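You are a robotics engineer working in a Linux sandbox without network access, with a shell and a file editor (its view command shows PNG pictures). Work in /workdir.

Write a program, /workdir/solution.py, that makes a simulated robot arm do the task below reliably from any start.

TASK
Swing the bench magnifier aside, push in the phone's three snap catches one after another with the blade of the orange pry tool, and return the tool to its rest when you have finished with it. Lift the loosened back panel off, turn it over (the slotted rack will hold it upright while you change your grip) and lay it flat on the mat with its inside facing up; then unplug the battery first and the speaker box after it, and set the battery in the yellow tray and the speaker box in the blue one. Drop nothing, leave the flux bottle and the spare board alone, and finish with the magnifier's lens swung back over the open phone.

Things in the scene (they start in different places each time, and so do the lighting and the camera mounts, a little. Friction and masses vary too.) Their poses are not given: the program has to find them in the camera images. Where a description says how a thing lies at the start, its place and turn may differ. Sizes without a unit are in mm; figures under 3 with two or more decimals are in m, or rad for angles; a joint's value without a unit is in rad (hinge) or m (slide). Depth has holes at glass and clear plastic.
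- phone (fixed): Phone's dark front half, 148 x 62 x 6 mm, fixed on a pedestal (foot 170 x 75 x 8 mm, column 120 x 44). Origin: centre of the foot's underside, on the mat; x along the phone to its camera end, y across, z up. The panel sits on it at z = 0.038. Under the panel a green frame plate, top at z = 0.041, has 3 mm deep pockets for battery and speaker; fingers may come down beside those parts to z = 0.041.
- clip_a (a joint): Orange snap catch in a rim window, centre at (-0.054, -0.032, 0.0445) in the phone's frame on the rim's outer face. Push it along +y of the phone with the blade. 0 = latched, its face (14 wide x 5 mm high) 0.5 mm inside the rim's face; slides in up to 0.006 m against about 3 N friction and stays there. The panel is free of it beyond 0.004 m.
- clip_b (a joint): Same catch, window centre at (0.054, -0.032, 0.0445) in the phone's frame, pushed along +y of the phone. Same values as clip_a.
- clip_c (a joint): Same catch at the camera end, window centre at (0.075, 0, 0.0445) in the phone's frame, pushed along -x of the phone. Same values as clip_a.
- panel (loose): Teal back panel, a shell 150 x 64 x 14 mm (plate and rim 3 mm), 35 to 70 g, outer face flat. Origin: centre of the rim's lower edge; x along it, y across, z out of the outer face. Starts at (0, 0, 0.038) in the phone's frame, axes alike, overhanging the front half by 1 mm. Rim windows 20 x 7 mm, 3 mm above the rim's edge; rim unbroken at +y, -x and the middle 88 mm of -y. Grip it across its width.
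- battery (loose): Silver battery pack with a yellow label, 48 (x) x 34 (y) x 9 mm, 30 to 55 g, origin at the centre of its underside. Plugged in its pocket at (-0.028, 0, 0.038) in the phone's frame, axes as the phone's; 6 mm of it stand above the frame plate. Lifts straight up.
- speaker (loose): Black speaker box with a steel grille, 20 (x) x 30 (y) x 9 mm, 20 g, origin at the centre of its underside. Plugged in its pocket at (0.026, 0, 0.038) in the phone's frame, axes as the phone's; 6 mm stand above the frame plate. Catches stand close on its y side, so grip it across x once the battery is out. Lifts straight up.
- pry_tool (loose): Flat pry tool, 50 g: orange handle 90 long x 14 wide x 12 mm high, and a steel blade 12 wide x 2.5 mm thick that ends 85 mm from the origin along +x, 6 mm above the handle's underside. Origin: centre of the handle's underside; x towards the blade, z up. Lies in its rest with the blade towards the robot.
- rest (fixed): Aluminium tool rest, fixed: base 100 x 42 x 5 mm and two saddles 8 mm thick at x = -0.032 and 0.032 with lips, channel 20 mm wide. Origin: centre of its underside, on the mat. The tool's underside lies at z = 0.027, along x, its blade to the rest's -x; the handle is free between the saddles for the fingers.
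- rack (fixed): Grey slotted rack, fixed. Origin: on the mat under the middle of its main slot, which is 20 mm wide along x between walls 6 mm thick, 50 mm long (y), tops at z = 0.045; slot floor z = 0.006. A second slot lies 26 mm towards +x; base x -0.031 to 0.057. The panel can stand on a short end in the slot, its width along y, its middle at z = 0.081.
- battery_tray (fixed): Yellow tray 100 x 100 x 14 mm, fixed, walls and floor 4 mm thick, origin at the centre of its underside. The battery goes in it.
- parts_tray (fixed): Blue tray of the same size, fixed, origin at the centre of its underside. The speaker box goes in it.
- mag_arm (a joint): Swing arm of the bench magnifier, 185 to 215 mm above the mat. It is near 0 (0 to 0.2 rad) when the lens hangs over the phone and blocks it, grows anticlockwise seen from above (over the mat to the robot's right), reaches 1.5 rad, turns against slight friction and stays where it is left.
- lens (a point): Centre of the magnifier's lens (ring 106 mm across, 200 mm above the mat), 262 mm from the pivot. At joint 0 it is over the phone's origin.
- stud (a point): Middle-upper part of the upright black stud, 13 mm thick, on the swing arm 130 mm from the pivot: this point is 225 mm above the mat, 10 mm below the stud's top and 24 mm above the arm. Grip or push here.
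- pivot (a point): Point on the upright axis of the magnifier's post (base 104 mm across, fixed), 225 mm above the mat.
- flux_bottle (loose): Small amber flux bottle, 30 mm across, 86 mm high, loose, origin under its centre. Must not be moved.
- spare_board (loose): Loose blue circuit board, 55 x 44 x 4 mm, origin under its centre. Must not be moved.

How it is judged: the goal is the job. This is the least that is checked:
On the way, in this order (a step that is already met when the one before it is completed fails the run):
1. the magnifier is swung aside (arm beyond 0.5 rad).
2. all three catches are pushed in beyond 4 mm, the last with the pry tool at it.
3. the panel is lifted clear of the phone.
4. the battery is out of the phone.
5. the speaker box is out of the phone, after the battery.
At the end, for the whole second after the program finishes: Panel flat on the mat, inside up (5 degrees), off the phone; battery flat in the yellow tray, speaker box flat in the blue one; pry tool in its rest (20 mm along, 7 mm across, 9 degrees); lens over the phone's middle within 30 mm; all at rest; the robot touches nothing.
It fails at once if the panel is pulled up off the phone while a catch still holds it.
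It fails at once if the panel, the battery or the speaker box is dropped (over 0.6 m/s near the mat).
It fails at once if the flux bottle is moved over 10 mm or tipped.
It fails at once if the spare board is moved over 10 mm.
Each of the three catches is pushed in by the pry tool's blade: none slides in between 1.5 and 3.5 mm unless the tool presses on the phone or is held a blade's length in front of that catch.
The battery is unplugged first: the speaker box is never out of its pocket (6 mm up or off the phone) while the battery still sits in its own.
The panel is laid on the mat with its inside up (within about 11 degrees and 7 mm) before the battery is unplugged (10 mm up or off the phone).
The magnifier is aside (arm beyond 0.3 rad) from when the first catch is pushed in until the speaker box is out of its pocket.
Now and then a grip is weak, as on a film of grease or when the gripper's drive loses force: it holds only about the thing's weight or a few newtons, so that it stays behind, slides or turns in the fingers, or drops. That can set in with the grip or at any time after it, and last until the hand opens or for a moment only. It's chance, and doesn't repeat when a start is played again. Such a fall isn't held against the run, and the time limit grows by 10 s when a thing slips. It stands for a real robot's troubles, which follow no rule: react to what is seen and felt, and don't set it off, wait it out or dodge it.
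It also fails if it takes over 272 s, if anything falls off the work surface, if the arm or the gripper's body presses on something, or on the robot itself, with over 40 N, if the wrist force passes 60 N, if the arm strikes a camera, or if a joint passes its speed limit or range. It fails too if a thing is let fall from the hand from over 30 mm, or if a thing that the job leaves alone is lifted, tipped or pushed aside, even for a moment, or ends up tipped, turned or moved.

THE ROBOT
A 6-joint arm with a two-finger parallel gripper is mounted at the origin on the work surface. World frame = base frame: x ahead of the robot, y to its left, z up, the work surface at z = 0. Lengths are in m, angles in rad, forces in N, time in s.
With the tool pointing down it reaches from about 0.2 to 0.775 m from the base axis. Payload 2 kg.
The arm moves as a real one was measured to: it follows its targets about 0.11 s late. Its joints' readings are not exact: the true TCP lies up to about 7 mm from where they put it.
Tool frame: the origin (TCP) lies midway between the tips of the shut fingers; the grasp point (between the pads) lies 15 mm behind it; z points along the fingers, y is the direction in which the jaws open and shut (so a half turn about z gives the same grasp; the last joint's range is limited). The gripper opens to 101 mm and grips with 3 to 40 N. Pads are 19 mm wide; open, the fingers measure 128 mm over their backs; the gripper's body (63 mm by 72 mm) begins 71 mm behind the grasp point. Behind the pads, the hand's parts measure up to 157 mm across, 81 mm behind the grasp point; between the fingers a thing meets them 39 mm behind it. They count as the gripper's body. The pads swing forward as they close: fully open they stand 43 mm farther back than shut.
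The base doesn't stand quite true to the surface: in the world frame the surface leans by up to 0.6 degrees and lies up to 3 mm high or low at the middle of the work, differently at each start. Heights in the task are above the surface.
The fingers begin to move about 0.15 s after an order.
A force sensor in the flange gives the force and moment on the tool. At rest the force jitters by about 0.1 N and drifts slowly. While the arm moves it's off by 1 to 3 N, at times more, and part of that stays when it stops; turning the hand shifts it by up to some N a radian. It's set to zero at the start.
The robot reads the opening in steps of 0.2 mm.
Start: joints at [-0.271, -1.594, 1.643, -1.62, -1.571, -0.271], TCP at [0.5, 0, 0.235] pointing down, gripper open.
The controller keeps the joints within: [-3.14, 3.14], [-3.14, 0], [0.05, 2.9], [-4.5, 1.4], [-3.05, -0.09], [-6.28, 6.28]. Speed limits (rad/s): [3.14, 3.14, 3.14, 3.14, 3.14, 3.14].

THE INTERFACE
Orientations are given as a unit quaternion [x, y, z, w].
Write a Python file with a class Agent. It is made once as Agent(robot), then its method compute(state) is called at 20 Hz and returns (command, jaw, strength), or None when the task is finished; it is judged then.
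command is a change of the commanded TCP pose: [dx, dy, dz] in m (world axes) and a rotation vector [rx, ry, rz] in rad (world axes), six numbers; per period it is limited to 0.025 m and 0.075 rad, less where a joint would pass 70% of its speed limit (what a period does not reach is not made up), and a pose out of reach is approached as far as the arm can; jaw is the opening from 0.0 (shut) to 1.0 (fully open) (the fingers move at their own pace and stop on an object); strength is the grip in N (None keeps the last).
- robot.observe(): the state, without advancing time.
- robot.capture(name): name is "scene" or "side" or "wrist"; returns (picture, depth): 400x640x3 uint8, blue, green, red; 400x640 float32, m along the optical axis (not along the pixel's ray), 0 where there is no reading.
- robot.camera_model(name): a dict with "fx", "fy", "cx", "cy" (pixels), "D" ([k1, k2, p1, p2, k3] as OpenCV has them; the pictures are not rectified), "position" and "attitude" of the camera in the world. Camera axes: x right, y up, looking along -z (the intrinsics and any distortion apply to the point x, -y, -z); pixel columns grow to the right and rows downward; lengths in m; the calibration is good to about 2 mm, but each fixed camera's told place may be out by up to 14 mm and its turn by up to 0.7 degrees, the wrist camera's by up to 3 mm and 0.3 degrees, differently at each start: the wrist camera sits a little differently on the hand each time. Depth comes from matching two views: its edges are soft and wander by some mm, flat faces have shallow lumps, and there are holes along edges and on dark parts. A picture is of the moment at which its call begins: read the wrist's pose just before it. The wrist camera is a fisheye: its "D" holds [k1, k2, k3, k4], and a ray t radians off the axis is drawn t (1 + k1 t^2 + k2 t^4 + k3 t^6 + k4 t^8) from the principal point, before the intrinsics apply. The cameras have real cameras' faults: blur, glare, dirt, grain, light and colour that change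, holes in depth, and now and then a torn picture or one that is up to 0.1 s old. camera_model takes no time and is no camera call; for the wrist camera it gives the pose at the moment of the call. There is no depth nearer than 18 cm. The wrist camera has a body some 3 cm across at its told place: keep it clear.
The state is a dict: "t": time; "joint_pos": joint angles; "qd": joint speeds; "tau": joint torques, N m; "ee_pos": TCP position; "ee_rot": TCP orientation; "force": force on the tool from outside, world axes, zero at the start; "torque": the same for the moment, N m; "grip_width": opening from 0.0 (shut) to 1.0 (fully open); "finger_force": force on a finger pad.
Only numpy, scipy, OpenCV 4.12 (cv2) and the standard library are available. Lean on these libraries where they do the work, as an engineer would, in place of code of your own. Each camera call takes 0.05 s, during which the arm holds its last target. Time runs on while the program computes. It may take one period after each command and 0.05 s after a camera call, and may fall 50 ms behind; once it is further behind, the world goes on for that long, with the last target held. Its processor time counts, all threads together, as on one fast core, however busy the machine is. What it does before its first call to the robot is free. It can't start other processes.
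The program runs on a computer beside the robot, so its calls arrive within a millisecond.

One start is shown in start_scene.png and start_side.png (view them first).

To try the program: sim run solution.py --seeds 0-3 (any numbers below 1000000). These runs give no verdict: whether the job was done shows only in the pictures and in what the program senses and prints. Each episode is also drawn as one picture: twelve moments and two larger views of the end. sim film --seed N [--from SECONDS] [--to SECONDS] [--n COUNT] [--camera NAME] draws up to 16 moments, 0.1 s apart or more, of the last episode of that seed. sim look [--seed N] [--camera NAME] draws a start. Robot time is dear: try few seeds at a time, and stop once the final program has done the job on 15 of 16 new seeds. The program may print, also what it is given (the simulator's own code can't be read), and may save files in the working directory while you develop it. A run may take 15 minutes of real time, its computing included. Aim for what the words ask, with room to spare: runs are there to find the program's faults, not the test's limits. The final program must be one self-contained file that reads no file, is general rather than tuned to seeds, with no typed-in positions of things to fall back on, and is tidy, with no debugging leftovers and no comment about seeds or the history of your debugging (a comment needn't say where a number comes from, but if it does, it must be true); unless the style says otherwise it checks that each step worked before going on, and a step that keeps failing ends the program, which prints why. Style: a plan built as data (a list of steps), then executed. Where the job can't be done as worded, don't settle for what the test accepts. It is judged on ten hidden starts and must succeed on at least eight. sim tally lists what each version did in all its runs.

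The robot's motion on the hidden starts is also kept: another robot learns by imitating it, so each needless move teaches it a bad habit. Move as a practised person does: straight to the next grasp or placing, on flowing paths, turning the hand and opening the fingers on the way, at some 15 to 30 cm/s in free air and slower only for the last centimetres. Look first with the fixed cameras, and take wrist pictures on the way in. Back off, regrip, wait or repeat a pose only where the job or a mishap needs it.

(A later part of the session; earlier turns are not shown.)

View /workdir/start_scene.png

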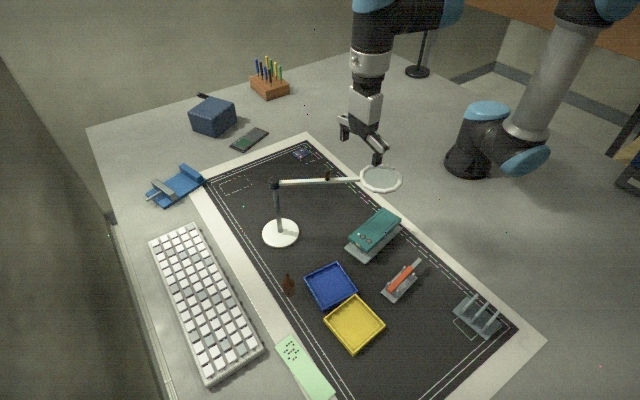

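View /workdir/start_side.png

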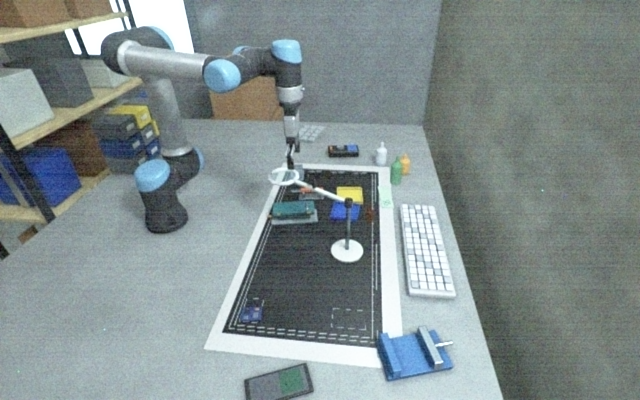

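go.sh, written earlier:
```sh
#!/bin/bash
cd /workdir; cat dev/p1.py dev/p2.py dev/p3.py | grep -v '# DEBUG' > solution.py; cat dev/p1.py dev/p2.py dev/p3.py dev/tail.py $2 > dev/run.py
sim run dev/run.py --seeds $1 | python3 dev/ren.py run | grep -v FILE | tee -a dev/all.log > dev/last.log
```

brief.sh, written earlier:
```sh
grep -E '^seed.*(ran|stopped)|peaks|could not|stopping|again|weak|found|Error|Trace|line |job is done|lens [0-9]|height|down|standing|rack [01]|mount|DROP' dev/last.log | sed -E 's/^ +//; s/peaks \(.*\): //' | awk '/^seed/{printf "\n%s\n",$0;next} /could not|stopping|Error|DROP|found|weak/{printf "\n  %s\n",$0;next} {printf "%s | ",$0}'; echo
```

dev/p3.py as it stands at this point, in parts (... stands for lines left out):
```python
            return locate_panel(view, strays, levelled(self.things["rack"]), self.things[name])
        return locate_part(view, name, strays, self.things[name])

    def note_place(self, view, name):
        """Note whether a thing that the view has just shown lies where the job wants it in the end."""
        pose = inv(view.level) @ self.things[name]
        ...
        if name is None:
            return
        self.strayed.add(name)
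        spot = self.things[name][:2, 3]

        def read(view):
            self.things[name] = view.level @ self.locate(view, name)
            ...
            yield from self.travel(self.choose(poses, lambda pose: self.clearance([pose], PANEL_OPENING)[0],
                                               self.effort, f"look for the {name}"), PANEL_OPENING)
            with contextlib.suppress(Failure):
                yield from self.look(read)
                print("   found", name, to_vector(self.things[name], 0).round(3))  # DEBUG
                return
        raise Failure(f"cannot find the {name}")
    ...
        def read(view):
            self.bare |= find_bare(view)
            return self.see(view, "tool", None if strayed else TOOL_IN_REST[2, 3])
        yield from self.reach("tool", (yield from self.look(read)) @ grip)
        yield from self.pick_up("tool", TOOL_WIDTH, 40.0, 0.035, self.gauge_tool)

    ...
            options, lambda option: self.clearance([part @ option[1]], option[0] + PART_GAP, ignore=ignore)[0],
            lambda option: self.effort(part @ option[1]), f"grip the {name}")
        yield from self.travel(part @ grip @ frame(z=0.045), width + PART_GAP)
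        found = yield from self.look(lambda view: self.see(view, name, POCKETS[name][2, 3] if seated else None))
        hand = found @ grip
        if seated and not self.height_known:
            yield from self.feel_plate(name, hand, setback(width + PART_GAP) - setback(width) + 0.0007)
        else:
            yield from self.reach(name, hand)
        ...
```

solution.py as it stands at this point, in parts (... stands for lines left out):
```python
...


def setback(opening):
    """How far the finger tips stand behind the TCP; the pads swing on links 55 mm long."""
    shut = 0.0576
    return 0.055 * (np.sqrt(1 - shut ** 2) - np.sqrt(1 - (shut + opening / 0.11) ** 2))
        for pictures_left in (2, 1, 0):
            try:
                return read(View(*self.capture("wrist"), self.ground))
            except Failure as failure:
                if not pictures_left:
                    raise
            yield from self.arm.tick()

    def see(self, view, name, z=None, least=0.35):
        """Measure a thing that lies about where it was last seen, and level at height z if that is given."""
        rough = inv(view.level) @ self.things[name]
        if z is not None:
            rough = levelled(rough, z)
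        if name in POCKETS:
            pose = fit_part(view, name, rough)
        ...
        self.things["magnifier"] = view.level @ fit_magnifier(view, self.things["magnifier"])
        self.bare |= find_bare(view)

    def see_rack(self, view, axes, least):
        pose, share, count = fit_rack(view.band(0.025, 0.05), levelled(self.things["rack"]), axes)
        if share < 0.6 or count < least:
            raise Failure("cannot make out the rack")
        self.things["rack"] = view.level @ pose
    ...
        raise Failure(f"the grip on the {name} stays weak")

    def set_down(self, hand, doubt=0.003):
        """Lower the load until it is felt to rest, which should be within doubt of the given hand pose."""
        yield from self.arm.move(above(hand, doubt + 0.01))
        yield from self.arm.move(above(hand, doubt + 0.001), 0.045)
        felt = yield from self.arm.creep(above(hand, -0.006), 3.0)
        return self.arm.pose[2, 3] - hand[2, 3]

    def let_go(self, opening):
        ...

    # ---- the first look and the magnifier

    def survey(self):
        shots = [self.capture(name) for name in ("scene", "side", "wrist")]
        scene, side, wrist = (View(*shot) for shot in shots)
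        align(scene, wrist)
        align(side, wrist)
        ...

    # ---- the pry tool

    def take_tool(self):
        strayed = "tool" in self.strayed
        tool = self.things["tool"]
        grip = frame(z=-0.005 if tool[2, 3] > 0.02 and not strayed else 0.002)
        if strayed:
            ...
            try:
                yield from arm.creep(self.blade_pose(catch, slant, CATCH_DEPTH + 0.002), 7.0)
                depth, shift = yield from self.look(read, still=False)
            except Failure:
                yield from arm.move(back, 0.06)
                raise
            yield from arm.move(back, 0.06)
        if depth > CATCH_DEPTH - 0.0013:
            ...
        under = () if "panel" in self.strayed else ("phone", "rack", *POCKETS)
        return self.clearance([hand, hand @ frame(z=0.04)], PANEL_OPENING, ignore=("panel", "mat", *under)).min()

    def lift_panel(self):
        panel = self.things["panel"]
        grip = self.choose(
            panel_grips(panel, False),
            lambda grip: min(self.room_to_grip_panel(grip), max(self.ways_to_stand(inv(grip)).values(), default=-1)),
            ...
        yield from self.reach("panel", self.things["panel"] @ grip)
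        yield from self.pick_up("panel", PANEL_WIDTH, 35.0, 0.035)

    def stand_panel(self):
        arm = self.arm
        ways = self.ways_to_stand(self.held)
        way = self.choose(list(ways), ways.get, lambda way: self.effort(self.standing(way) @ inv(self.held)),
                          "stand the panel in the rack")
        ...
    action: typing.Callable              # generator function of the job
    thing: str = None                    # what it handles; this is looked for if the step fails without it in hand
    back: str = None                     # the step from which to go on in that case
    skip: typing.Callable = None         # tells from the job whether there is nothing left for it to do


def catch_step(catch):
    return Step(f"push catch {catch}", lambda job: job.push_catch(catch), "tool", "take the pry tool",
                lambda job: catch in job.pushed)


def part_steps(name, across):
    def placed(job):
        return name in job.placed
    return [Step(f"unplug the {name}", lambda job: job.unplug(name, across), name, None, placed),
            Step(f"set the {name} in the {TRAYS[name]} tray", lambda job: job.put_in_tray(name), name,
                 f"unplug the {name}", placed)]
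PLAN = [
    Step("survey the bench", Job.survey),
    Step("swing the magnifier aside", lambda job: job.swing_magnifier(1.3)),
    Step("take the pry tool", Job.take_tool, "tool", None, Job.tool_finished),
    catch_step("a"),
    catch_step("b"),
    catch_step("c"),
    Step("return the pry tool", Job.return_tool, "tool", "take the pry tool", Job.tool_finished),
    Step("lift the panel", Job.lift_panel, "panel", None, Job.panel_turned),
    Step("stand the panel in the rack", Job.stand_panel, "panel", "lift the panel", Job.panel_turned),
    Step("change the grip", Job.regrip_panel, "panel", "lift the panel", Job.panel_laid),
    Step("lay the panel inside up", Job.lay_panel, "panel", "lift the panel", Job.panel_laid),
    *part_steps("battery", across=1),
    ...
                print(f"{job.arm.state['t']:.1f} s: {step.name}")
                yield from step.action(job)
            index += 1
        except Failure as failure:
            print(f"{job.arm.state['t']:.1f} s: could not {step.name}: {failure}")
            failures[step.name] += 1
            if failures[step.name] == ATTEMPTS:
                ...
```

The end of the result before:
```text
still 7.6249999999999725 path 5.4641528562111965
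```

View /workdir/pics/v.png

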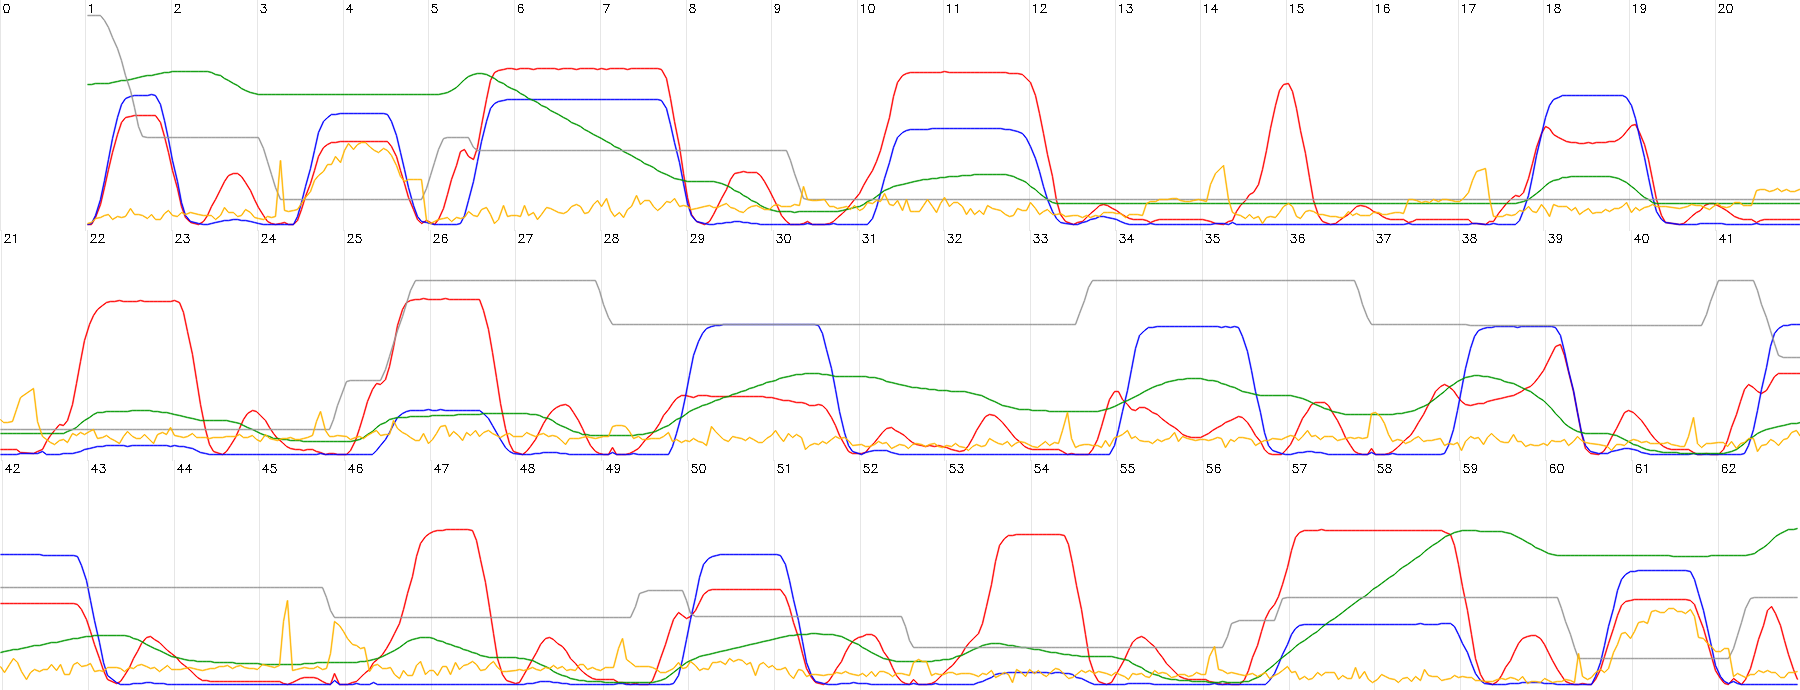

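```bash
cd /workdir; export OMP_NUM_THREADS=1 OPENBLAS_NUM_THREADS=1; cat dev/grab.py dev/ren.py
python3 - <<'E'
p=open('dev/p3.py').read()
def rep(a,b,n=1):
    global p
    assert p.count(a)==n,(a,p.count(a))
    p=p.replace(a,b)
rep('''    def note_place(self, view, name):''','''    def find(self, view, name):
        self.things[name] = view.level @ self.locate(view, name)
        self.note_place(view, name)
        return self.things[name]

    def note_place(self, view, name):''')
rep('''        spot = self.things[name][:2, 3]

        def read(view):
            self.things[name] = view.level @ self.locate(view, name)
            self.note_place(view, name)
''','''        spot = self.things[name][:2, 3]
''')
rep('''                yield from self.look(read)
                print("   found"''','''                yield from self.look(lambda view: self.find(view, name))
                print("   found"''')
rep('''        found = yield from self.look(lambda view: self.see(view, name, POCKETS[name][2, 3] if seated else None))
        hand = found @ grip
''','''        found = yield from self.look(
            lambda view: self.see(view, name, POCKETS[name][2, 3]) if seated else self.find(view, name))
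        hand = min((found @ grip, found @ frame(yaw=np.pi) @ grip), key=self.effort)
''')
open('dev/p3.py','w').write(p)
E
```

```text
import numpy as np, pickle, time, os
class Agent:
    def __init__(s, robot):
        s.r=robot
    def compute(s, st):
        d={'state':st}
        for n in ['scene','side','wrist']:
            d[n]=[]
            for k in range(2):
                m=s.r.camera_model(n); im,de=s.r.capture(n); d[n].append((m,im,de))
        f='/workdir/data/tmp_%d_%d.pkl'%(time.time()*1000,os.getpid())
        pickle.dump(d,open(f,'wb'))
        print('FILE',f)
        return None
import sys,re,os
seed=None
for l in sys.stdin:
    sys.stdout.write(l)
    m=re.match(r'seed (\d+)',l)
    if m: seed=m.group(1)
    m=re.search(r'FILE (\S+)',l)
    if m: os.rename(m.group(1),'/workdir/data/%s_%s.pkl'%(sys.argv[1],seed))
```

```bash
cd /workdir; export OMP_NUM_THREADS=1 OPENBLAS_NUM_THREADS=1; sim run dev/grab.py --seeds 24-55 | python3 dev/ren.py start | grep -c ran
cat > dev/dry.py <<'E'
__name__='x'; exec(open('dev/t5.py').read())
import io,contextlib
def go(j,pose,op,tag,log):
    p=j.route(pose,op)
    if p is None: raise Failure('no route '+tag)
    if p[:,2].max()>max(p[0,2],p[-1,2])+.08: log.append('%s high %.2f'%(tag,p[:,2].max()))
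    j.arm.hold(p[-1])
def at(j,pose): j.arm.hold(to_vector(pose,j.arm.goal[3]))
def take(j,n,hand): j.load,j.held=n,inv(hand)@j.things.pop(n); at(j,above(hand,.035))
def put(j,hand,h=.04): j.things[j.load]=hand@j.held; j.load=j.held=None; at(j,above(hand,h))
def swing(j,angle,log):
    grip=min((frame(STUD_RADIUS,0,.215,y) for y in (0,np.pi)),key=lambda g:j.effort(j.things['magnifier']@g))
    s=j.things['magnifier']; go(j,above(s@grip,.04),STUD_OPENING,'stud',log)
    sweep=wrap(np.arctan2(*(j.things['phone']-s)[1::-1,3])+angle-heading(s))
    for y in np.linspace(0,sweep,10): at(j,s@frame(yaw=y)@grip)
    j.things['magnifier']=s@frame(yaw=sweep); at(j,above(j.things['magnifier']@grip,.045))
for s in map(int,sys.argv[1:]):
  log=[]; buf=io.StringIO()
  try:
   with contextlib.redirect_stdout(buf):
    j=job(s); T=j.things; j.arm.state=dict(j.arm.state)
    log.append('ph %.0f rest %.0f'%(np.degrees(heading(T['phone'])),np.degrees(wrap(heading(T['rest'])-np.pi))))
    swing(j,1.3,log); j.bare|=j.on_mat(REACH.at(0))&(REACH.xy[...,1]>-.25)
    hand=T['tool']@frame(z=-.005); go(j,hand@frame(z=.05),TOOL_OPENING,'tool',log); log.append('toolroom %.0f'%(1e3*j.clearance([hand],TOOL_OPENING,ignore=('tool','rest','mat'))[0])); take(j,'tool',hand)
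    for c in 'abc':
        room=lambda sl:j.clearance([j.blade_pose(c,sl,d) for d in (STANDOFF,CATCH_DEPTH)],.014,j.carried,("phone","panel","mat",*POCKETS)).min()
        sl=j.choose(np.radians(range(-55,56,5)),room,abs,'catch '+c)
        if sl: log.append('%s %.0f/%.0f'%(c,np.degrees(sl),room(sl)*1e3))
        go(j,j.blade_pose(c,sl,STANDOFF),.014,c,log)
    go(j,above(hand,.035),.014,'ret',log); put(j,hand)
    panel=T['panel']
    grip=j.choose(panel_grips(panel,False),lambda g:min(j.room_to_grip_panel(g),max(j.ways_to_stand(inv(g)).values(),default=-1)),lambda g:j.effort(panel@g)+3*g[2,2],'grip panel')
    go(j,panel@grip@frame(z=.04),PANEL_OPENING,'panel',log); take(j,'panel',panel@grip)
    ways=j.ways_to_stand(j.held); way=j.choose(list(ways),ways.get,lambda w:j.effort(j.standing(w)@inv(j.held)),'stand'); log.append('stand %.0f'%(ways[way]*1e3))
    hand=j.standing(way)@inv(j.held); go(j,above(hand,.06),.064,'stand',log); put(j,hand,0); at(j,hand@frame(z=.035)); panel=T['panel']
    grip=j.choose(panel_grips(panel,True),j.room_to_grip_panel,lambda g:j.effort(panel@g),'regrip'); hover=panel@grip@frame(z=.045)
    sh=np.linspace(0,1,7)[1:]; arch=j.arm.goal+np.outer(sh,to_vector(hover,j.arm.goal[3])-j.arm.goal); arch[:,2]+=.035*np.sin(np.pi*sh)
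    log.append('arch %.0f turn %.1f'%(1e3*j.clearance(to_poses(arch),PANEL_OPENING,ignore=('panel',)).min(),abs(arch[-1,3]-j.arm.goal[3]))); j.arm.hold(arch[-1])
    take(j,'panel',panel@grip); at(j,above(panel@grip,.06)); j.arm.state['grip_width']=.064/.101
    t0=time.process_time(); spot=j.free_spot('panel',frame(z=.007)@HALF_TURN_X); hand=spot@inv(j.held); log.append('lay %.1fs cpu %.2f'%(j.effort(hand),time.process_time()-t0)); go(j,above(hand,.035),.064,'lay',log); put(j,hand)
    for n,ax in (('battery',1),('speaker',0)):
        size=BULK[n][0,1]; part=T[n]; opts=[frame(0,0,.0037-setback(size[ax]),y+(1-ax)*np.pi/2) for y in (0,np.pi)]
        g=j.choose(opts,lambda g:j.clearance([part@g],size[ax]+PART_GAP,ignore=(n,'mat','phone',*POCKETS))[0],lambda g:j.effort(part@g),n)
        go(j,part@g@frame(z=.045),size[ax]+PART_GAP,n,log); take(j,n,part@g)
        h=lambda y:T[TRAYS[n]]@frame(0,0,TRAY_FLOOR,y)@inv(j.held)
        y=j.choose(np.arange(0,2*np.pi,np.pi/12),lambda y:j.clearance([h(y)],size[ax]+PART_GAP,ignore=(TRAYS[n],'mat'))[0],lambda y:j.effort(h(y)),'tray')
        hand=h(y); go(j,above(hand,.04),size[ax],'tray',log); put(j,hand)
    swing(j,.02,log)
  except Failure as f: log.append('FAIL '+str(f))
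  low=[l.strip() for l in buf.getvalue().splitlines() if 'choose' in l and float(l.split()[-1])<.012]
  print(s,' | '.join(log),low)
E
python3 dev/dry.py $(seq 0 55)
```

```text
32
0 ph -14 rest 5 | toolroom 33 | stand 55 | arch 55 turn 0.0 | lay 1.5s cpu 0.13 []
1 ph 12 rest -10 | toolroom 22 | stand 55 | arch 55 turn 0.0 | lay 1.6s cpu 0.12 []
2 ph -12 rest -10 | toolroom 38 | stand 37 | arch 55 turn 0.0 | lay 1.4s cpu 0.12 []
3 ph 0 rest -12 | toolroom 55 | stand 25 | arch 55 turn 0.0 | lay 1.4s cpu 0.11 []
4 ph -11 rest -9 | toolroom 55 | stand 55 | arch 55 turn 0.0 | lay 2.0s cpu 0.18 []
5 ph -5 rest 10 | toolroom 55 | c -35/26 | stand 55 | arch 55 turn 0.0 | lay 2.3s cpu 0.16 []
6 ph -3 rest -11 | toolroom 55 | stand 54 | arch 55 turn 0.0 | lay 1.4s cpu 0.13 []
7 ph -6 rest 3 | toolroom 42 | c 55/20 | stand 55 | arch 55 turn 0.0 | lay 2.3s cpu 0.11 []
8 ph 0 rest 3 | toolroom 34 | stand 51 | arch 55 turn 0.0 | lay 1.6s cpu 0.11 []
9 ph 6 rest 13 | toolroom 55 | stand 55 | arch 55 turn 0.0 | lay 1.6s cpu 0.12 []
10 ph -11 rest -5 | toolroom 55 | stand 55 | arch 55 turn 0.0 | lay 1.7s cpu 0.11 []
11 ph -12 rest 9 | toolroom 53 | stand 37 | arch 55 turn 0.0 | lay 1.7s cpu 0.13 []
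12 ph -8 rest -6 | toolroom 29 | c -5/28 | stand 54 | arch 55 turn 0.0 | lay 1.4s cpu 0.11 []
13 ph -7 rest 10 | toolroom 40 | stand 55 | arch 55 turn 0.0 | lay 1.8s cpu 0.12 []
14 ph 9 rest -9 | toolroom 55 | stand 55 | arch 55 turn 0.0 | lay 1.6s cpu 0.11 []
15 ph -14 rest -9 | toolroom 33 | stand 38 | arch 55 turn 0.0 | lay 1.5s cpu 0.12 []
16 ph -6 rest 5 | toolroom 44 | stand 39 | arch 55 turn 0.0 | lay 1.5s cpu 0.12 []
17 ph -7 rest -5 | toolroom 41 | stand 48 | arch 55 turn 0.0 | lay 1.5s cpu 0.12 []
18 ph -12 rest 3 | toolroom 32 | c 35/25 | stand 55 | arch 55 turn 0.0 | lay 1.4s cpu 0.12 []
19 ph -12 rest -3 | toolroom 45 | stand 47 | arch 55 turn 0.0 | lay 1.4s cpu 0.12 []
20 ph 0 rest 11 | toolroom 44 | stand 48 | arch 55 turn 0.0 | lay 1.6s cpu 0.18 []
21 ph -13 rest 0 | toolroom 55 | stand 21 | arch 45 turn 0.0 | lay 1.5s cpu 0.13 []
22 ph 2 rest 6 | toolroom 37 | stand 54 | arch 55 turn 0.0 | lay 1.7s cpu 0.12 []
23 ph -12 rest 0 | toolroom 55 | stand 55 | arch 55 turn 0.0 | lay 1.4s cpu 0.12 []
24 ph 0 rest 0 | toolroom 55 | stand 42 | arch 55 turn 0.0 | lay 1.5s cpu 0.11 []
25 ph -2 rest -7 | toolroom 55 | stand 55 | arch 55 turn 0.0 | lay 1.4s cpu 0.13 []
26 ph 5 rest 3 | toolroom 55 | stand 55 | arch 55 turn 0.0 | lay 1.8s cpu 0.12 []
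27 ph -6 rest 11 | toolroom 49 | c -50/23 | stand 40 | arch 55 turn 0.0 | lay 1.7s cpu 0.11 []
28 ph -16 rest 13 | toolroom 31 | stand 55 | arch 55 turn 0.0 | lay 1.5s cpu 0.11 []
29 ph -6 rest -9 | toolroom 37 | stand 55 | arch 55 turn 0.0 | lay 1.8s cpu 0.10 []
30 ph 2 rest -6 | toolroom 55 | stand 55 | arch 55 turn 0.0 | lay 1.9s cpu 0.11 []
31 ph 0 rest 4 | toolroom 55 | stand 55 | arch 55 turn 0.0 | lay 1.5s cpu 0.11 []
32 ph -5 rest -11 | toolroom 55 | stand 55 | arch 55 turn 0.0 | lay 2.4s cpu 0.13 []
33 ph -6 rest -7 | toolroom 42 | stand 53 | arch 55 turn 0.0 | lay 1.8s cpu 0.12 []
34 ph 4 rest 0 | toolroom 55 | stand 55 | arch 55 turn 0.0 | lay 1.5s cpu 0.11 []
35 ph 13 rest -8 | toolroom 37 | stand 55 | arch 55 turn 0.0 | lay 1.7s cpu 0.11 []
36 ph -2 rest -11 | toolroom 55 | stand 55 | arch 55 turn 0.0 | lay 2.0s cpu 0.10 []
37 ph 6 rest 11 | toolroom 55 | stand 54 | arch 55 turn 0.0 | lay 1.5s cpu 0.11 []
38 ph 2 rest -5 | toolroom 32 | stand 54 | arch 55 turn 0.0 | lay 1.8s cpu 0.15 []
39 ph -6 rest -11 | toolroom 52 | stand 54 | arch 55 turn 0.0 | lay 1.8s cpu 0.17 []
40 ph -14 rest 0 | toolroom 55 | stand 55 | arch 55 turn 0.0 | lay 1.4s cpu 0.13 []
41 ph 8 rest -9 | toolroom 29 | stand 55 | arch 55 turn 0.0 | lay 2.4s cpu 0.12 []
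42 ph 6 rest -11 | toolroom 55 | stand 55 | arch 55 turn 0.0 | lay 2.2s cpu 0.11 []
43 ph 8 rest -11 | toolroom 55 | stand 55 | arch 55 turn 0.0 | lay 1.8s cpu 0.10 []
44 ph 12 rest 0 | toolroom 55 | stand 52 | arch 55 turn 0.0 | lay 1.7s cpu 0.14 []
45 ph 5 rest -8 | toolroom 55 | stand 54 | arch 55 turn 0.0 | lay 1.9s cpu 0.11 []
46 ph 5 rest -16 | toolroom 55 | c -15/23 | stand 54 | arch 55 turn 0.0 | lay 1.9s cpu 0.10 []
47 ph -13 rest 6 | toolroom 39 | stand 51 | arch 55 turn 0.0 | lay 1.7s cpu 0.11 []
48 ph 0 rest -8 | toolroom 49 | stand 55 | arch 55 turn 0.0 | lay 1.7s cpu 0.11 []
49 ph 4 rest 8 | toolroom 29 | stand 55 | arch 55 turn 0.0 | lay 1.6s cpu 0.10 []
50 ph 13 rest 6 | toolroom 55 | c 5/20 | stand 55 | arch 55 turn 0.0 | lay 2.2s cpu 0.12 []
51 ph -10 rest 0 | toolroom 48 | stand 55 | arch 55 turn 0.0 | lay 1.5s cpu 0.11 []
52 ph -17 rest 0 | toolroom 55 | stand 55 | arch 55 turn 0.0 | lay 1.5s cpu 0.11 []
53 ph 13 rest 11 | toolroom 43 | c -15/22 | stand 55 | arch 55 turn 0.0 | lay 2.1s cpu 0.11 []
54 ph 0 rest -6 | toolroom 36 | stand 55 | arch 55 turn 0.0 | lay 2.1s cpu 0.12 []
55 ph -8 rest -3 | toolroom 55 | stand 55 | arch 55 turn 0.0 | lay 1.5s cpu 0.11 []
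```

```bash
cd /workdir; export OMP_NUM_THREADS=1 OPENBLAS_NUM_THREADS=1
cat > dev/t8.py <<'E'
__name__='x'; exec(open('dev/t5.py').read())
ims=[]
for s in range(24,56):
    j=job(s); v=View(*j.capture('wrist'),j.ground); im=v.picture.copy(); im=np.clip(im*(110/np.median(im[60:240,200:440])),0,255).astype(np.uint8)
    sc=View(*j.capture('scene')); align(sc,v); im=np.clip(sc.picture*(100/np.median(sc.picture)),0,255).astype(np.uint8)
    for n,T in j.things.items():
        if n in POCKETS or n in('rest','phone'): continue
        for b in (RACK_WALLS if n=='rack' else BULK[n][[0,4]] if n=='magnifier' else BULK[n][:1]):
            pts,_,o=visible_edges(b,apply(inv(T),sc.camera[:3,3]))
            for u in sc.pixels(apply(T,pts[o]))[::2].round().astype(int):
                if 0<=u[0]<640 and 0<=u[1]<400: im[u[1],u[0]]=(0,255,0) if n!='bottle' else (255,0,255)
    im=np.ascontiguousarray(im[130:400,150:550]); cv2.putText(im,str(s),(5,20),0,.6,(0,255,255),2); ims.append(im)
for k in (0,1): cv2.imwrite(f'pics/s{k}.png',cv2.resize(np.vstack([np.hstack(ims[i:i+4]) for i in range(16*k,16*k+16,4)]),None,fx=1.2,fy=1.2))
E
python3 dev/t8.py; bash dev/go.sh 7,27; bash dev/brief.sh; grep -E 'tip|catch c' dev/last.log
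```

View /workdir/pics/s0.png

View /workdir/pics/s1.png

```text

seed 7: ran (61.28 s, 0.33 s of it while the program computed)
{'wrist_N': 18.03, 'joint_speed': 0.5} | mount 1.4 | rack 0.92 1259 [-1.   0.5 -0.1 -2.2 -0.  -0.3] | down True -0.1 | choose stand the panel in the rack 0 0.055 | rack 0.79 214 [-1.   0.  -0.1 -0.   0.2 -0.4] | down True 0.0 | standing [ 0.   0.5  1.9 -0.   0.7 -0.3] | down True 0.4 | height -0.9 | down True 0.0 | down True 0.0 | lens 9.0 | the job is done | 
seed 27: ran (63.19 s, 0.34 s of it while the program computed)
{'wrist_N': 13.62, 'joint_speed': 0.53} | mount -1.1 | rack 0.0 0 [-0.  -0.   0.  -0.  -0.1  0.3] | down True -0.1 | choose stand the panel in the rack 1 0.039 | rack 0.8 214 [ 3.8 -0.   2.5 -0.  -0.4  0.5] | down True -1.2 | standing [ 0.  -0.5  4.   0.   0.  -0.2] | down True 0.1 | height 0.3 | down True 0.1 | down True 0.0 | lens 6.5 | the job is done | 
       tip [-14.3  -1.    1.5] 1.7
       tip [ 6.8 -0.6 -0.2] 1.1
       tip [-12.2  -0.2   0.6] 1.3
       tip [ 6.8 -0.4  0.5] 1.2
    16.6 s: push catch c
       choose reach catch c 0 0.021
       tip [-17.3  -4.    0.3] 0.8
       tip [ 3.1 -4.3  1.1] 1.1
       tip [-17.3  -0.9  -1.1] 1.0
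       tip [ 7.6 -0.7 -0.5] 0.6
       tip [-13.9   0.3  -0.4] 0.4
       tip [ 7.8 -0.9 -0.3] 0.5
    17.0 s: push catch c
       choose reach catch c 20 0.02
       tip [-19.6   2.4  -0.6] 0.9
       tip [3.8 3.2 0.2] 0.3
```

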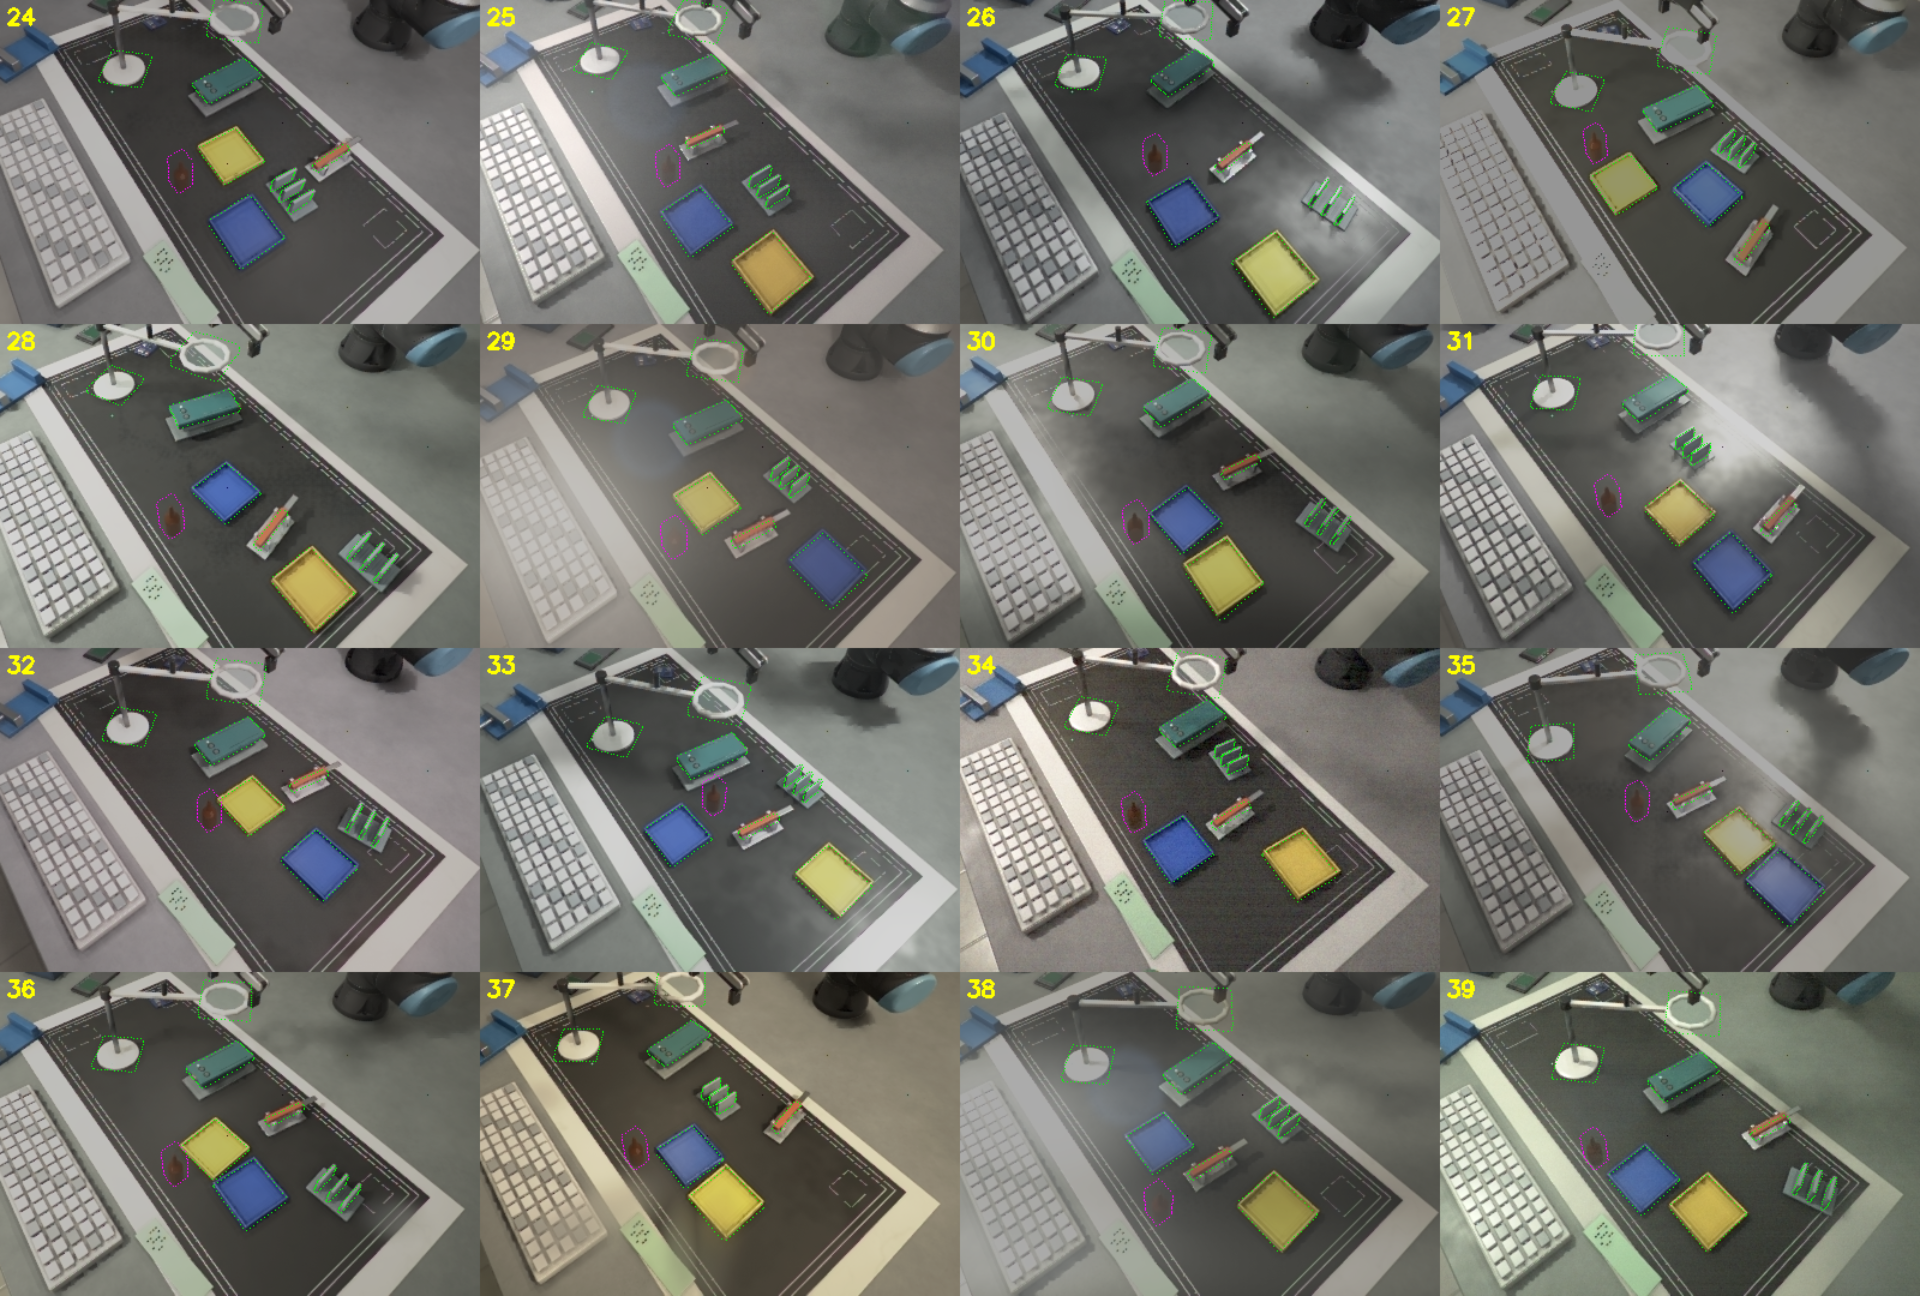

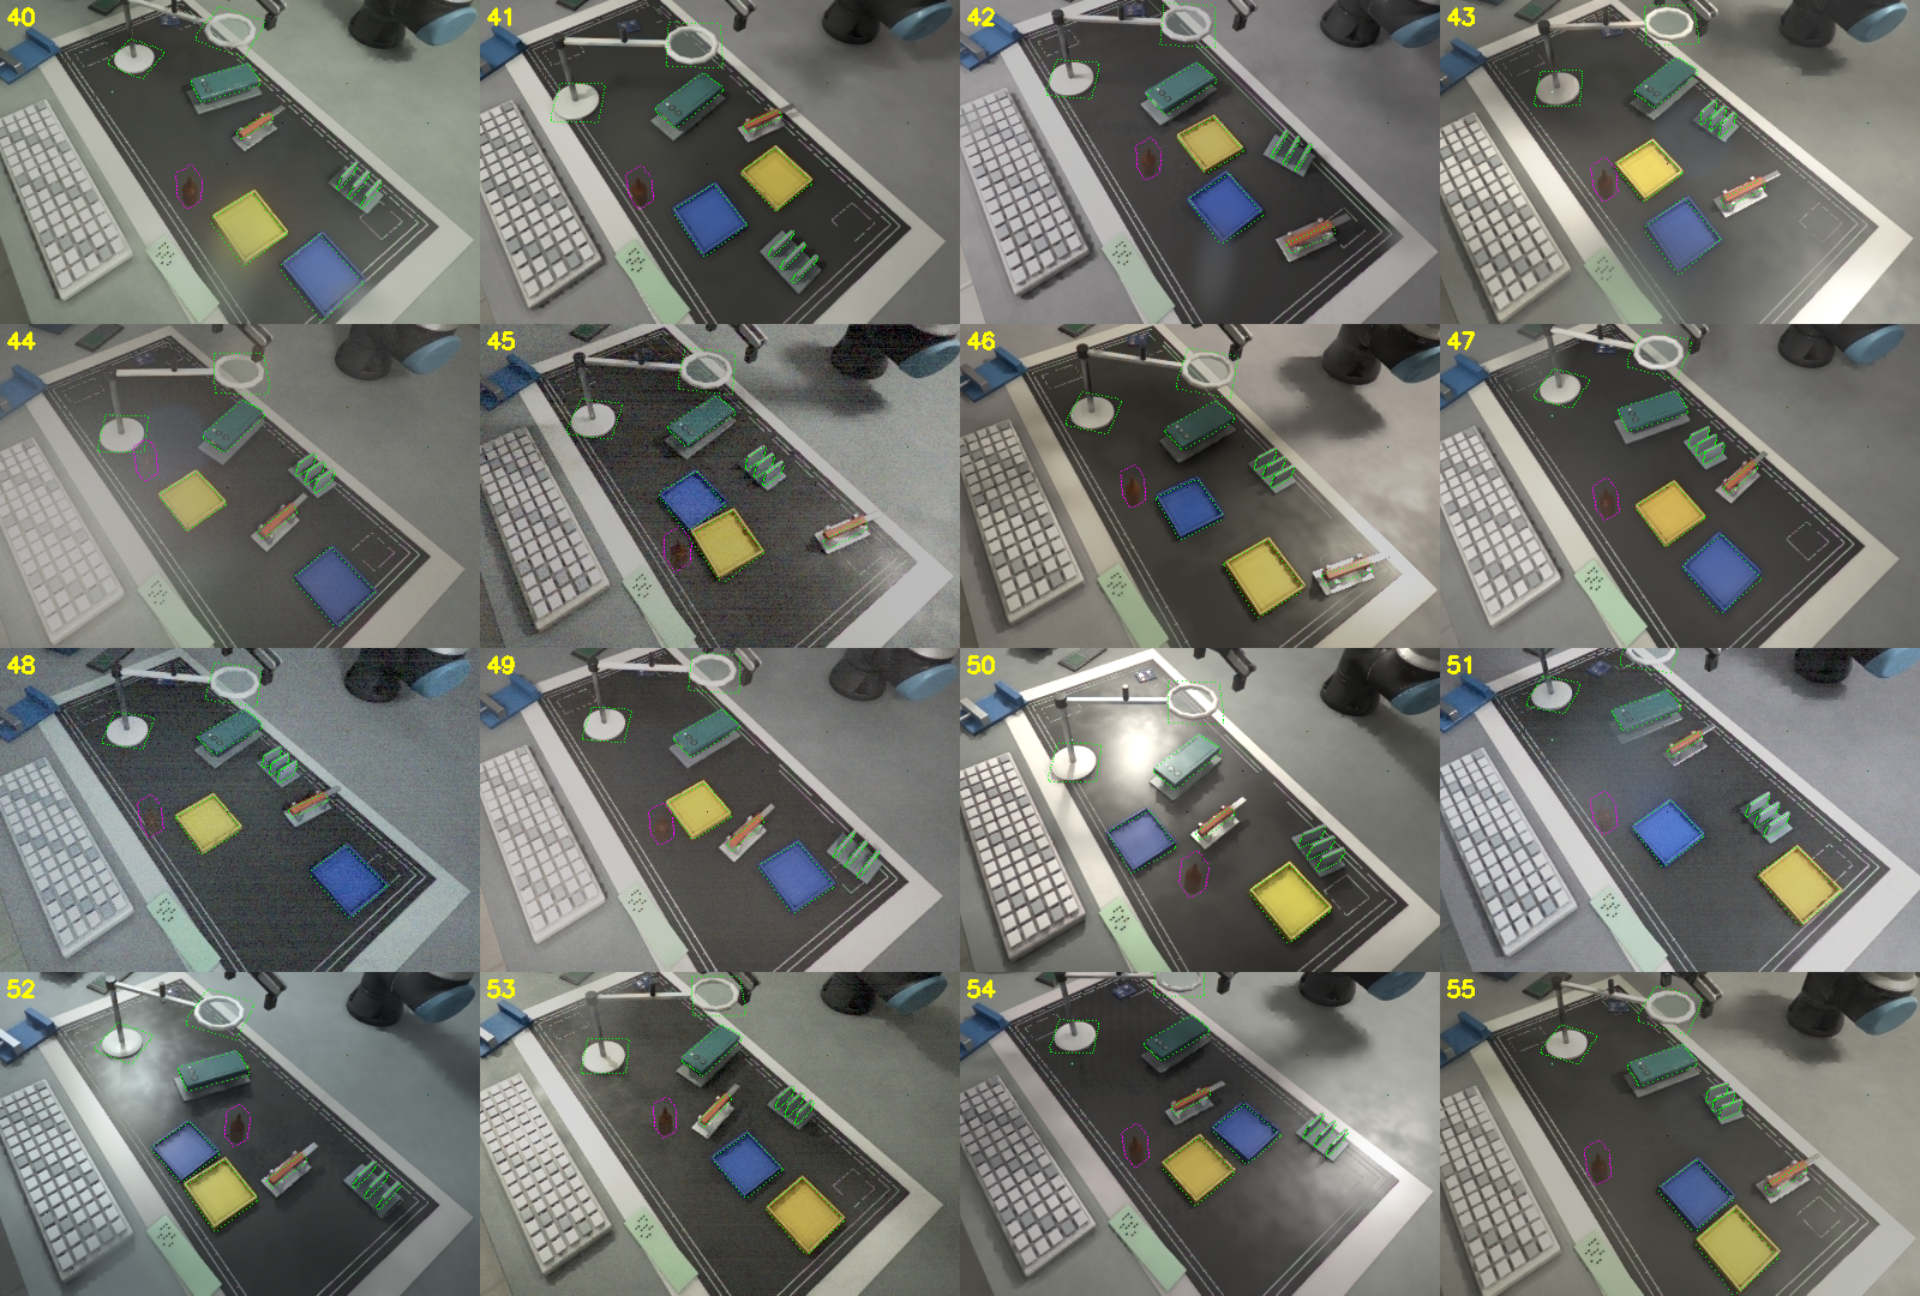

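```bash
cd /workdir; python3 - <<'E'
p=open('dev/p3.py').read()
def rep(a,b,n=1):
    global p
    assert p.count(a)==n,(a,p.count(a))
    p=p.replace(a,b)
rep('''            except Failure as failure:
                print("   (again:", failure, ")")  # DEBUG
''','''            except Failure:
                print("   (again)")  # DEBUG
''')
rep('''        felt = yield from self.arm.creep(above(hand, -0.006), 3.0)
        print("   down", felt, ''','''        yield from self.arm.creep(above(hand, -0.006), 3.0)
        print("   down", ''')
rep('''"""Lower the load until it is felt to rest, which should be within doubt of the given hand pose."""''',
'''"""Lower the load until it is felt to rest, which should be within doubt of the given hand pose.

        Returns how far above that pose the hand has stopped.
        """''')
rep('''    skip: typing.Callable = None         # tells from the job whether there is nothing left for it to do
''','''    skip: typing.Callable = None         # tells from the job whether there is nothing left for it to do


def pick_step(name, action, thing, skip, back=None):
    """A step that picks a thing up, and so has nothing to do either if the hand already holds it."""
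    return Step(name, action, thing, back, lambda job: job.load == thing or skip(job))
''')
rep('Step(f"unplug the {name}", lambda job: job.unplug(name, across), name, None, placed)','pick_step(f"unplug the {name}", lambda job: job.unplug(name, across), name, placed)')
rep('Step("take the pry tool", Job.take_tool, "tool", None, Job.tool_finished)','pick_step("take the pry tool", Job.take_tool, "tool", Job.tool_finished)')
rep('Step("lift the panel", Job.lift_panel, "panel", None, Job.panel_turned)','pick_step("lift the panel", Job.lift_panel, "panel", Job.panel_turned)')
rep('Step("change the grip", Job.regrip_panel, "panel", "lift the panel", Job.panel_laid)','pick_step("change the grip", Job.regrip_panel, "panel", Job.panel_laid, back="lift the panel")')
rep("so has nothing to do either if the hand already holds it","so is also skipped if the hand already holds it")
rep('''    def see(self, view, name, z=None, least=0.35):''','''    def see(self, view, name, z=None, least=0.35):''')
rep('''    def find(self, view, name):
''','''    def find(self, view, name):
        """Locate a thing and note where it is."""
''')
rep('''    def see_rack(self, view, axes, least):
''','''    def see_rack(self, view, axes, least):
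        """Measure the rack along the given axes, from at least so many points."""
''')
rep('''"""Measure a thing that lies about where it was last seen, and level at height z if that is given."""''','''"""Measure a thing that lies about where it was last seen, and level at height z if that is given.

        least is the share of its outline that must show in that case.
        """''')
rep('''        hand = min((found @ grip, found @ frame(yaw=np.pi) @ grip), key=self.effort)''','''        hand = min((found @ frame(yaw=yaw) @ grip for yaw in (0, np.pi)), key=self.effort)''')
rep('''    def take_tool(self):
''','''    def take_tool(self):
        """Grip the handle from above with the camera over the blade."""
''')
rep('''    def survey(self):
''','''    def survey(self):
        """Find everything from the start pose, and take the mat's plane as the bench frame."""
''')
rep('''    def lift_panel(self):
''','''    def lift_panel(self):
        """Take the panel from its outer side, with a grip that leaves room at the rack too."""
''')
rep('''    def stand_panel(self):
''','''    def stand_panel(self):
        """Lower the panel into a slot, slowly where its end passes the tops of the walls."""
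''')
open('dev/p3.py','w').write(p)
p=open('dev/p2.py').read()
rep("the pads swing on links 55 mm long.","the pads are taken to swing on links 55 mm long.")
open('dev/p2.py','w').write(p)
E
cat dev/p1.py dev/p2.py dev/p3.py | grep -v '# DEBUG' > solution.py
python3 - <<'E'
import ast,re,collections
src=open('/workdir/solution.py').read(); t=ast.parse(src)
print(len(src.splitlines()), [i+1 for i,l in enumerate(src.splitlines()) if len(l)>120])
words=collections.Counter(re.findall(r'[A-Za-z_]\w*',src))
for n in ast.walk(t):
    if isinstance(n,(ast.FunctionDef,ast.ClassDef)) and words[n.name]<2: print('unused def',n.name)
    if isinstance(n,ast.FunctionDef):
        st={x.id for x in ast.walk(n) if isinstance(x,ast.Name) and isinstance(x.ctx,ast.Store)}|{a.arg for a in n.args.args}
        ld={x.id for x in ast.walk(n) if isinstance(x,ast.Name) and isinstance(x.ctx,ast.Load)}
        if st-ld-{'_','self'}: print(n.name,st-ld-{'_','self'})
for n in t.body:
    if isinstance(n,ast.Assign):
        for x in ast.walk(n):
            if isinstance(x,ast.Name) and isinstance(x.ctx,ast.Store) and words[x.id]<2: print('const',x.id)
E
grep -niE 'seed|debug|todo|open\(' solution.py; grep -n 'print(' solution.py; python3 -c "import solution"; rm -rf __pycache__
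export OMP_NUM_THREADS=1; sim run solution.py --seeds 1000-1003 | tee dev/final.log | grep -vE '^ +[0-9.]+ s: (survey|swing|take|push|return|lift|stand|change|lay|unplug|set|check)'
```

```text
1690 []
unused def Agent
unplug {'arm'}
unused def compute
1206:            print(f"the grip on the {name} feels weak; taking it anew")
1662:                print(f"{job.arm.state['t']:.1f} s: {step.name}")
1666:            print(f"{job.arm.state['t']:.1f} s: could not {step.name}: {failure}")
1669:                print(f"stopping: this step has failed {ATTEMPTS} times")
1674:                print(f"stopping: {obstacle}")
1678:    print("the job is done")
seed 1000: ran (70.37 s, 0.67 s of it while the program computed)
  peaks (forces smoothed over 0.04 s; joint_speed as a share of its limit): {'wrist_N': 17.56, 'joint_speed': 0.53}
  printed:
    31.8 s: could not stand the panel in the rack: the panel met the top of a wall
    33.5 s: could not stand the panel in the rack: the panel met the top of a wall
    35.2 s: could not stand the panel in the rack: the panel met the top of a wall
    the job is done
seed 1001: ran (64.24 s, 0.64 s of it while the program computed)
  peaks (forces smoothed over 0.04 s; joint_speed as a share of its limit): {'wrist_N': 15.07, 'joint_speed': 0.49}
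  printed:
    the job is done
seed 1002: ran (50.04 s, 0.59 s of it while the program computed)
  peaks (forces smoothed over 0.04 s; joint_speed as a share of its limit): {'wrist_N': 16.09, 'joint_speed': 0.52}
  printed:
    30.4 s: could not stand the panel in the rack: the panel met the top of a wall
    31.9 s: could not stand the panel in the rack: the panel met the top of a wall
    33.4 s: could not stand the panel in the rack: the panel met the top of a wall
    34.9 s: could not stand the panel in the rack: the panel met the top of a wall
    48.7 s: could not stand the panel in the rack: the panel met the top of a wall
    stopping: this step has failed 5 times
seed 1003: ran (63.8 s, 0.65 s of it while the program computed)
  peaks (forces smoothed over 0.04 s; joint_speed as a share of its limit): {'wrist_N': 16.58, 'joint_speed': 0.41}
  printed:
    the job is done
seed 1000 drawn, picture: /workdir/pics/film_91_1000.png
seed 1001 drawn, picture: /workdir/pics/film_91_1001.png
seed 1002 drawn, picture: /workdir/pics/film_91_1002.png
seed 1003 drawn, picture: /workdir/pics/film_91_1003.png
4 run
```

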